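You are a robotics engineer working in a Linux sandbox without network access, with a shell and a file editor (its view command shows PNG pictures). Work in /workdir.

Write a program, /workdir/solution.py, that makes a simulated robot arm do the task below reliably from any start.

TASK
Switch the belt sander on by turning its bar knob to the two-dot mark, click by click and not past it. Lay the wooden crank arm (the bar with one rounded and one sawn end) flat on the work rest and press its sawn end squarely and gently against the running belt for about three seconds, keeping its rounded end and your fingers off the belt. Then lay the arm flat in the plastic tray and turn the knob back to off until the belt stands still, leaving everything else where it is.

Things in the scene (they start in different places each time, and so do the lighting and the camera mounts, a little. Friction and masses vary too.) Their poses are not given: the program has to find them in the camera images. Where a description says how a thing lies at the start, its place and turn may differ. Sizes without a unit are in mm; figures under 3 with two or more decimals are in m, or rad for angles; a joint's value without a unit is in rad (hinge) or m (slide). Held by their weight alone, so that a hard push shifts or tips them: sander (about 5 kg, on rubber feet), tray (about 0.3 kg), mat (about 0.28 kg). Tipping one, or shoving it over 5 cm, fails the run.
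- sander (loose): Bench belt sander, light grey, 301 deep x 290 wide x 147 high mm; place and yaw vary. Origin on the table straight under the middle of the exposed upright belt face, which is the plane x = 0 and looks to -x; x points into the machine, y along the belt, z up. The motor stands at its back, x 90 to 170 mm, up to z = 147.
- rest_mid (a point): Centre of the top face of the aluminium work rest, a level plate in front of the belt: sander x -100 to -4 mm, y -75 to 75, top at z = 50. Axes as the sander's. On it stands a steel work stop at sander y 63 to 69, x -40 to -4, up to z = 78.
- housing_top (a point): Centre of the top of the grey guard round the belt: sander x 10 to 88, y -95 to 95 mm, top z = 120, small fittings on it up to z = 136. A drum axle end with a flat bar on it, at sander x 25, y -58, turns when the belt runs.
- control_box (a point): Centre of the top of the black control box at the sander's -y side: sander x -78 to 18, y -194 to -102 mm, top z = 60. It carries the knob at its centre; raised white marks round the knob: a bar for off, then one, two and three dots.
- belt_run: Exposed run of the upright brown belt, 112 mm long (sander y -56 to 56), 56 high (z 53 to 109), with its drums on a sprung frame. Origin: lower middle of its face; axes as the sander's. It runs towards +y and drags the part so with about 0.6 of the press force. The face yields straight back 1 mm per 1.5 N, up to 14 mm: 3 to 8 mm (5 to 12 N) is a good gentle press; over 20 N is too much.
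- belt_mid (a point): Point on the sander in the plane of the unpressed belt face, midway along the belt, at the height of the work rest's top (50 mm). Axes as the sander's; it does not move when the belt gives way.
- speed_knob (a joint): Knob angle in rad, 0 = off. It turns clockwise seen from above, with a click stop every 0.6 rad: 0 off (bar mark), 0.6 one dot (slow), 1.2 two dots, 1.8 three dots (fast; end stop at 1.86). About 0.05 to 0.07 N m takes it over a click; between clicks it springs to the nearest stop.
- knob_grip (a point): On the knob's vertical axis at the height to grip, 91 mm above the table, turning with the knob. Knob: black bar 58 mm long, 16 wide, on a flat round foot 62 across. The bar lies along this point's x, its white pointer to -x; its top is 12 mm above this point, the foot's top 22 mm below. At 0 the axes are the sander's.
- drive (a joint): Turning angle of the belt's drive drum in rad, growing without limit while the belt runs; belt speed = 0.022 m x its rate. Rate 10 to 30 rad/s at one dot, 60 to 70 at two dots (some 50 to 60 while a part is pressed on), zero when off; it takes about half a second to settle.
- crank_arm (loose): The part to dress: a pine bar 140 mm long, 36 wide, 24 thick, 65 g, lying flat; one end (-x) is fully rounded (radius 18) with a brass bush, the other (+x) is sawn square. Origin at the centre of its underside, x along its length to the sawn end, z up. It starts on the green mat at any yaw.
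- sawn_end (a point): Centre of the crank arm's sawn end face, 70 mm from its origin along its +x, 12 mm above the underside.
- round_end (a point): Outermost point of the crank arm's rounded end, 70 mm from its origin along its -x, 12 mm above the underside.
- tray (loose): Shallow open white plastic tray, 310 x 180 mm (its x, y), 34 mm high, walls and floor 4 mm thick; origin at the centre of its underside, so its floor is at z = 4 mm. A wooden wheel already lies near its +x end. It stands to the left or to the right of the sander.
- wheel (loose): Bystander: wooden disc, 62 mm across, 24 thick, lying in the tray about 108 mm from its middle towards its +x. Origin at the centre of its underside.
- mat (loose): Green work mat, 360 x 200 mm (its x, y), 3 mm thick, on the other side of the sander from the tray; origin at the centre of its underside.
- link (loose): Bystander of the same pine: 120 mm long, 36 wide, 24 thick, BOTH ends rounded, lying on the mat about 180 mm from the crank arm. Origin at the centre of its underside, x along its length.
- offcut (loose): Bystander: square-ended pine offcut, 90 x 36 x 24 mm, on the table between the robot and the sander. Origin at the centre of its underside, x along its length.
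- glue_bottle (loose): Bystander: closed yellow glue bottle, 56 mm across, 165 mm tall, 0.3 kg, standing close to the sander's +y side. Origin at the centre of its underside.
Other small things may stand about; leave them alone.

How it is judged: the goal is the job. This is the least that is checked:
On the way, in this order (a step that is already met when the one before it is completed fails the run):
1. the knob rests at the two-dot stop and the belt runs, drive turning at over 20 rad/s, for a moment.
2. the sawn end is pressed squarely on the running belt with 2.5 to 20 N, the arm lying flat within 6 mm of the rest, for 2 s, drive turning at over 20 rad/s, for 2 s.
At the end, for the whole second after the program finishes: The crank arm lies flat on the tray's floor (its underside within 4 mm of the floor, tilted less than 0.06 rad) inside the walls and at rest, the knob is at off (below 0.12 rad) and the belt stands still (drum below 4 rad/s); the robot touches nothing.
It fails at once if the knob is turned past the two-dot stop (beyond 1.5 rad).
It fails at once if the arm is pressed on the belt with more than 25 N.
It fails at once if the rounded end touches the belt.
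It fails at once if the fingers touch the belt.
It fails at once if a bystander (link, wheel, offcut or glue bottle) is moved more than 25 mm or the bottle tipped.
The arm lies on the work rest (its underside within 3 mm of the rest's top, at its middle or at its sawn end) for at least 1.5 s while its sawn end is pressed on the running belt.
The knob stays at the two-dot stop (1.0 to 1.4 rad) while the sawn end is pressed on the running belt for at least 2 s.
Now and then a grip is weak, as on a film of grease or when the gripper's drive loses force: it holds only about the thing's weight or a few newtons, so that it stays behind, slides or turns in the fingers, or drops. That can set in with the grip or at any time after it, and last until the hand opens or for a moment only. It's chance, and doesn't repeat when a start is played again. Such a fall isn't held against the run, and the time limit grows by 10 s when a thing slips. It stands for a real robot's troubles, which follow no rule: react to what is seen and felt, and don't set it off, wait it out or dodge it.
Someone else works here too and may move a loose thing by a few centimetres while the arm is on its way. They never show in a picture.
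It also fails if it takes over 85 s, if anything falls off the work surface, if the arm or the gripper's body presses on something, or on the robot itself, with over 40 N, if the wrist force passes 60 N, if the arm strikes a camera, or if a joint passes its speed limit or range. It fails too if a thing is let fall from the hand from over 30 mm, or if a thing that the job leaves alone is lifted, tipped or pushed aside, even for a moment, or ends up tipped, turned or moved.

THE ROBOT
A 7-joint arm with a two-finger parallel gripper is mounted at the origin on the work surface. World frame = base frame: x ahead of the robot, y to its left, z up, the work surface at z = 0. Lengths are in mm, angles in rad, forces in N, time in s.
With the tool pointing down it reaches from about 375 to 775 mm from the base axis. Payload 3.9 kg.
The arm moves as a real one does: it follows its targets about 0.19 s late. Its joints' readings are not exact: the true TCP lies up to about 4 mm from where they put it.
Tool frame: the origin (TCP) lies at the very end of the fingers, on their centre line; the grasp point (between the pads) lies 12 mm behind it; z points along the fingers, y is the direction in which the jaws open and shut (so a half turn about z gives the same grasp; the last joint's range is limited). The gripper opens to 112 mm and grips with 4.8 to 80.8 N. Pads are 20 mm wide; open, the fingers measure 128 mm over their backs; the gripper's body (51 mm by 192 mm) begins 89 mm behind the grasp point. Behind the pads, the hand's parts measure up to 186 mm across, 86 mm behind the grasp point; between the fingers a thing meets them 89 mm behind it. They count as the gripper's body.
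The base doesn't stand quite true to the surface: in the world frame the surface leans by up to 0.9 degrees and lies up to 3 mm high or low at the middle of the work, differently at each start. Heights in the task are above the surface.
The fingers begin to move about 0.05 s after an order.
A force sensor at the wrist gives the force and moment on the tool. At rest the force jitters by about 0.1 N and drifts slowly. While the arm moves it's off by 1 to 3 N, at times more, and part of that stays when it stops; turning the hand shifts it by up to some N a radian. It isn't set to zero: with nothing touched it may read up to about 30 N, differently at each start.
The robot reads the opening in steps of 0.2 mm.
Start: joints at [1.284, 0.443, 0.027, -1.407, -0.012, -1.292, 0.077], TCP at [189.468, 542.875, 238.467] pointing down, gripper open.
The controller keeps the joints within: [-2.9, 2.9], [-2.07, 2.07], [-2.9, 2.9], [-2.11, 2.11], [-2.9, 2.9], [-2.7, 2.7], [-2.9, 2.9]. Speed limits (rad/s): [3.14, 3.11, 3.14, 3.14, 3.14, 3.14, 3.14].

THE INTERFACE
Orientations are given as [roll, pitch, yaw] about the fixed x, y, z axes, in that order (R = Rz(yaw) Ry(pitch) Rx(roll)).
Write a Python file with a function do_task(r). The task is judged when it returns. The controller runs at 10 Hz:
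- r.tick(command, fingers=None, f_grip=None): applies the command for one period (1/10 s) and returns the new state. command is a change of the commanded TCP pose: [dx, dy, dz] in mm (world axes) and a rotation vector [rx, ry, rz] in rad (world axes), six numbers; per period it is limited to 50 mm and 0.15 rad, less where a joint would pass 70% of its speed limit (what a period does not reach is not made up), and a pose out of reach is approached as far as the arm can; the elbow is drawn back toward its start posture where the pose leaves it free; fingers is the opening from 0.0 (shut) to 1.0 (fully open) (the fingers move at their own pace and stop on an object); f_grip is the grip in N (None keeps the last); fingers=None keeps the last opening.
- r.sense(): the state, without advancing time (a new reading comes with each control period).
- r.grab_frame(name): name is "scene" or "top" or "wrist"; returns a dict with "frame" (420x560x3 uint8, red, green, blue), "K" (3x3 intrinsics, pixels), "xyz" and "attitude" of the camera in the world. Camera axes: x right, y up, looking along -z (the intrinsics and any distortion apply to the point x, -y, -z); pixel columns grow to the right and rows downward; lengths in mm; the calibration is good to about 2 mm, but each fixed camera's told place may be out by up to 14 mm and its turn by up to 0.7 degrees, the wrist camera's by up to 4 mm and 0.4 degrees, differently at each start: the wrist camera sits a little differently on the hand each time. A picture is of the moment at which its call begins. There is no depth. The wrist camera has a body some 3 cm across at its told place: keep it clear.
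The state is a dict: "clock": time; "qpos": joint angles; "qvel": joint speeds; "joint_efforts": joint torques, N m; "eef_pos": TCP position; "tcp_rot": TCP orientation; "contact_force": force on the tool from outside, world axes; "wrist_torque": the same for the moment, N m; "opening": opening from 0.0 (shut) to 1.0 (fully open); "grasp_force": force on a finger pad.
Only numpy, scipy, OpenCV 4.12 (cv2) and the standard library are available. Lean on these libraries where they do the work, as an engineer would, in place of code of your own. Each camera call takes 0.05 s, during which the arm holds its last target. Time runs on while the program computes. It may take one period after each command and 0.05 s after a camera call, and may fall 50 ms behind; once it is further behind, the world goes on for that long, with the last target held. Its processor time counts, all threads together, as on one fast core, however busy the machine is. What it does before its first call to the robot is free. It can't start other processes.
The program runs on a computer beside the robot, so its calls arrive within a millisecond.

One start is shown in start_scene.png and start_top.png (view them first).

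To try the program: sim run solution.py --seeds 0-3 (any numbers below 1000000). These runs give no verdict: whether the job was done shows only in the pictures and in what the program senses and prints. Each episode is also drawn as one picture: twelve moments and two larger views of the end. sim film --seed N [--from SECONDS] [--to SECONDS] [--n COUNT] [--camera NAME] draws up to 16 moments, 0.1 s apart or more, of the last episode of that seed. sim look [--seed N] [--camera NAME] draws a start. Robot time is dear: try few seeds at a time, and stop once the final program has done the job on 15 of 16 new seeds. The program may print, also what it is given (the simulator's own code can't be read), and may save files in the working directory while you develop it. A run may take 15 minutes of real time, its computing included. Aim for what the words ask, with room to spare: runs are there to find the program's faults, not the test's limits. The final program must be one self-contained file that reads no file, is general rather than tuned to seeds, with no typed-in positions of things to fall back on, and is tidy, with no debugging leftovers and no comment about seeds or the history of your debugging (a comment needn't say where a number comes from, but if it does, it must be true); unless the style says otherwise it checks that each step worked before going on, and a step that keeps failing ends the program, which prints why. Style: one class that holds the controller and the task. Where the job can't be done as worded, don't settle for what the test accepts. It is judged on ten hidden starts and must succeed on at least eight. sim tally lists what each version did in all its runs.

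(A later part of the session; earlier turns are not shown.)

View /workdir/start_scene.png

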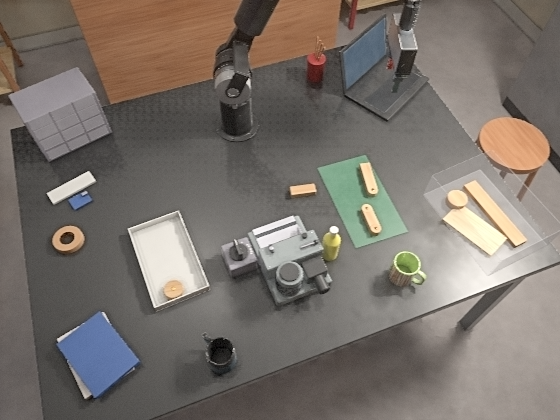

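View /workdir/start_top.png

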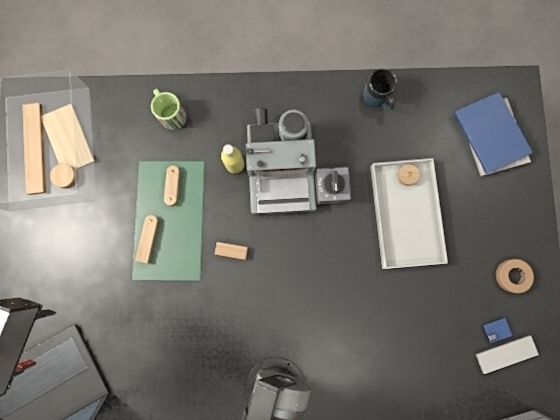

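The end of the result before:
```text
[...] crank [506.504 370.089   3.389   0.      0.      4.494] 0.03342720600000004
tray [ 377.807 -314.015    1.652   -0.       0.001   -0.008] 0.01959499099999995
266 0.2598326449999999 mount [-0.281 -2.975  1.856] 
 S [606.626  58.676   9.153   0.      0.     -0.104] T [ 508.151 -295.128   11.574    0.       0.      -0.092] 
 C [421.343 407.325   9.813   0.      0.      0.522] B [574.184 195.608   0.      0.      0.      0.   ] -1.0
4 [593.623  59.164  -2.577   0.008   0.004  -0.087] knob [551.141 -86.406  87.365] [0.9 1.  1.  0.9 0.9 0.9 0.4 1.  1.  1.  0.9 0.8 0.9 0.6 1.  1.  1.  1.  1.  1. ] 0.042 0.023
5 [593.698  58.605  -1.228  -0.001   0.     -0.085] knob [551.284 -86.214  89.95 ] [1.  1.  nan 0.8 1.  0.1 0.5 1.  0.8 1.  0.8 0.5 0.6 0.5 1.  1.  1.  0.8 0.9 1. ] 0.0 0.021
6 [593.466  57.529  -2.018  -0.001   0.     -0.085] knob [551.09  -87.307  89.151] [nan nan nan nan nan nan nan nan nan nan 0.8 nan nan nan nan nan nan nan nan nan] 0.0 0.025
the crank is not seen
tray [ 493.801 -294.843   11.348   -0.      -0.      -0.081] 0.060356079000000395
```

View /workdir/dev/m.png

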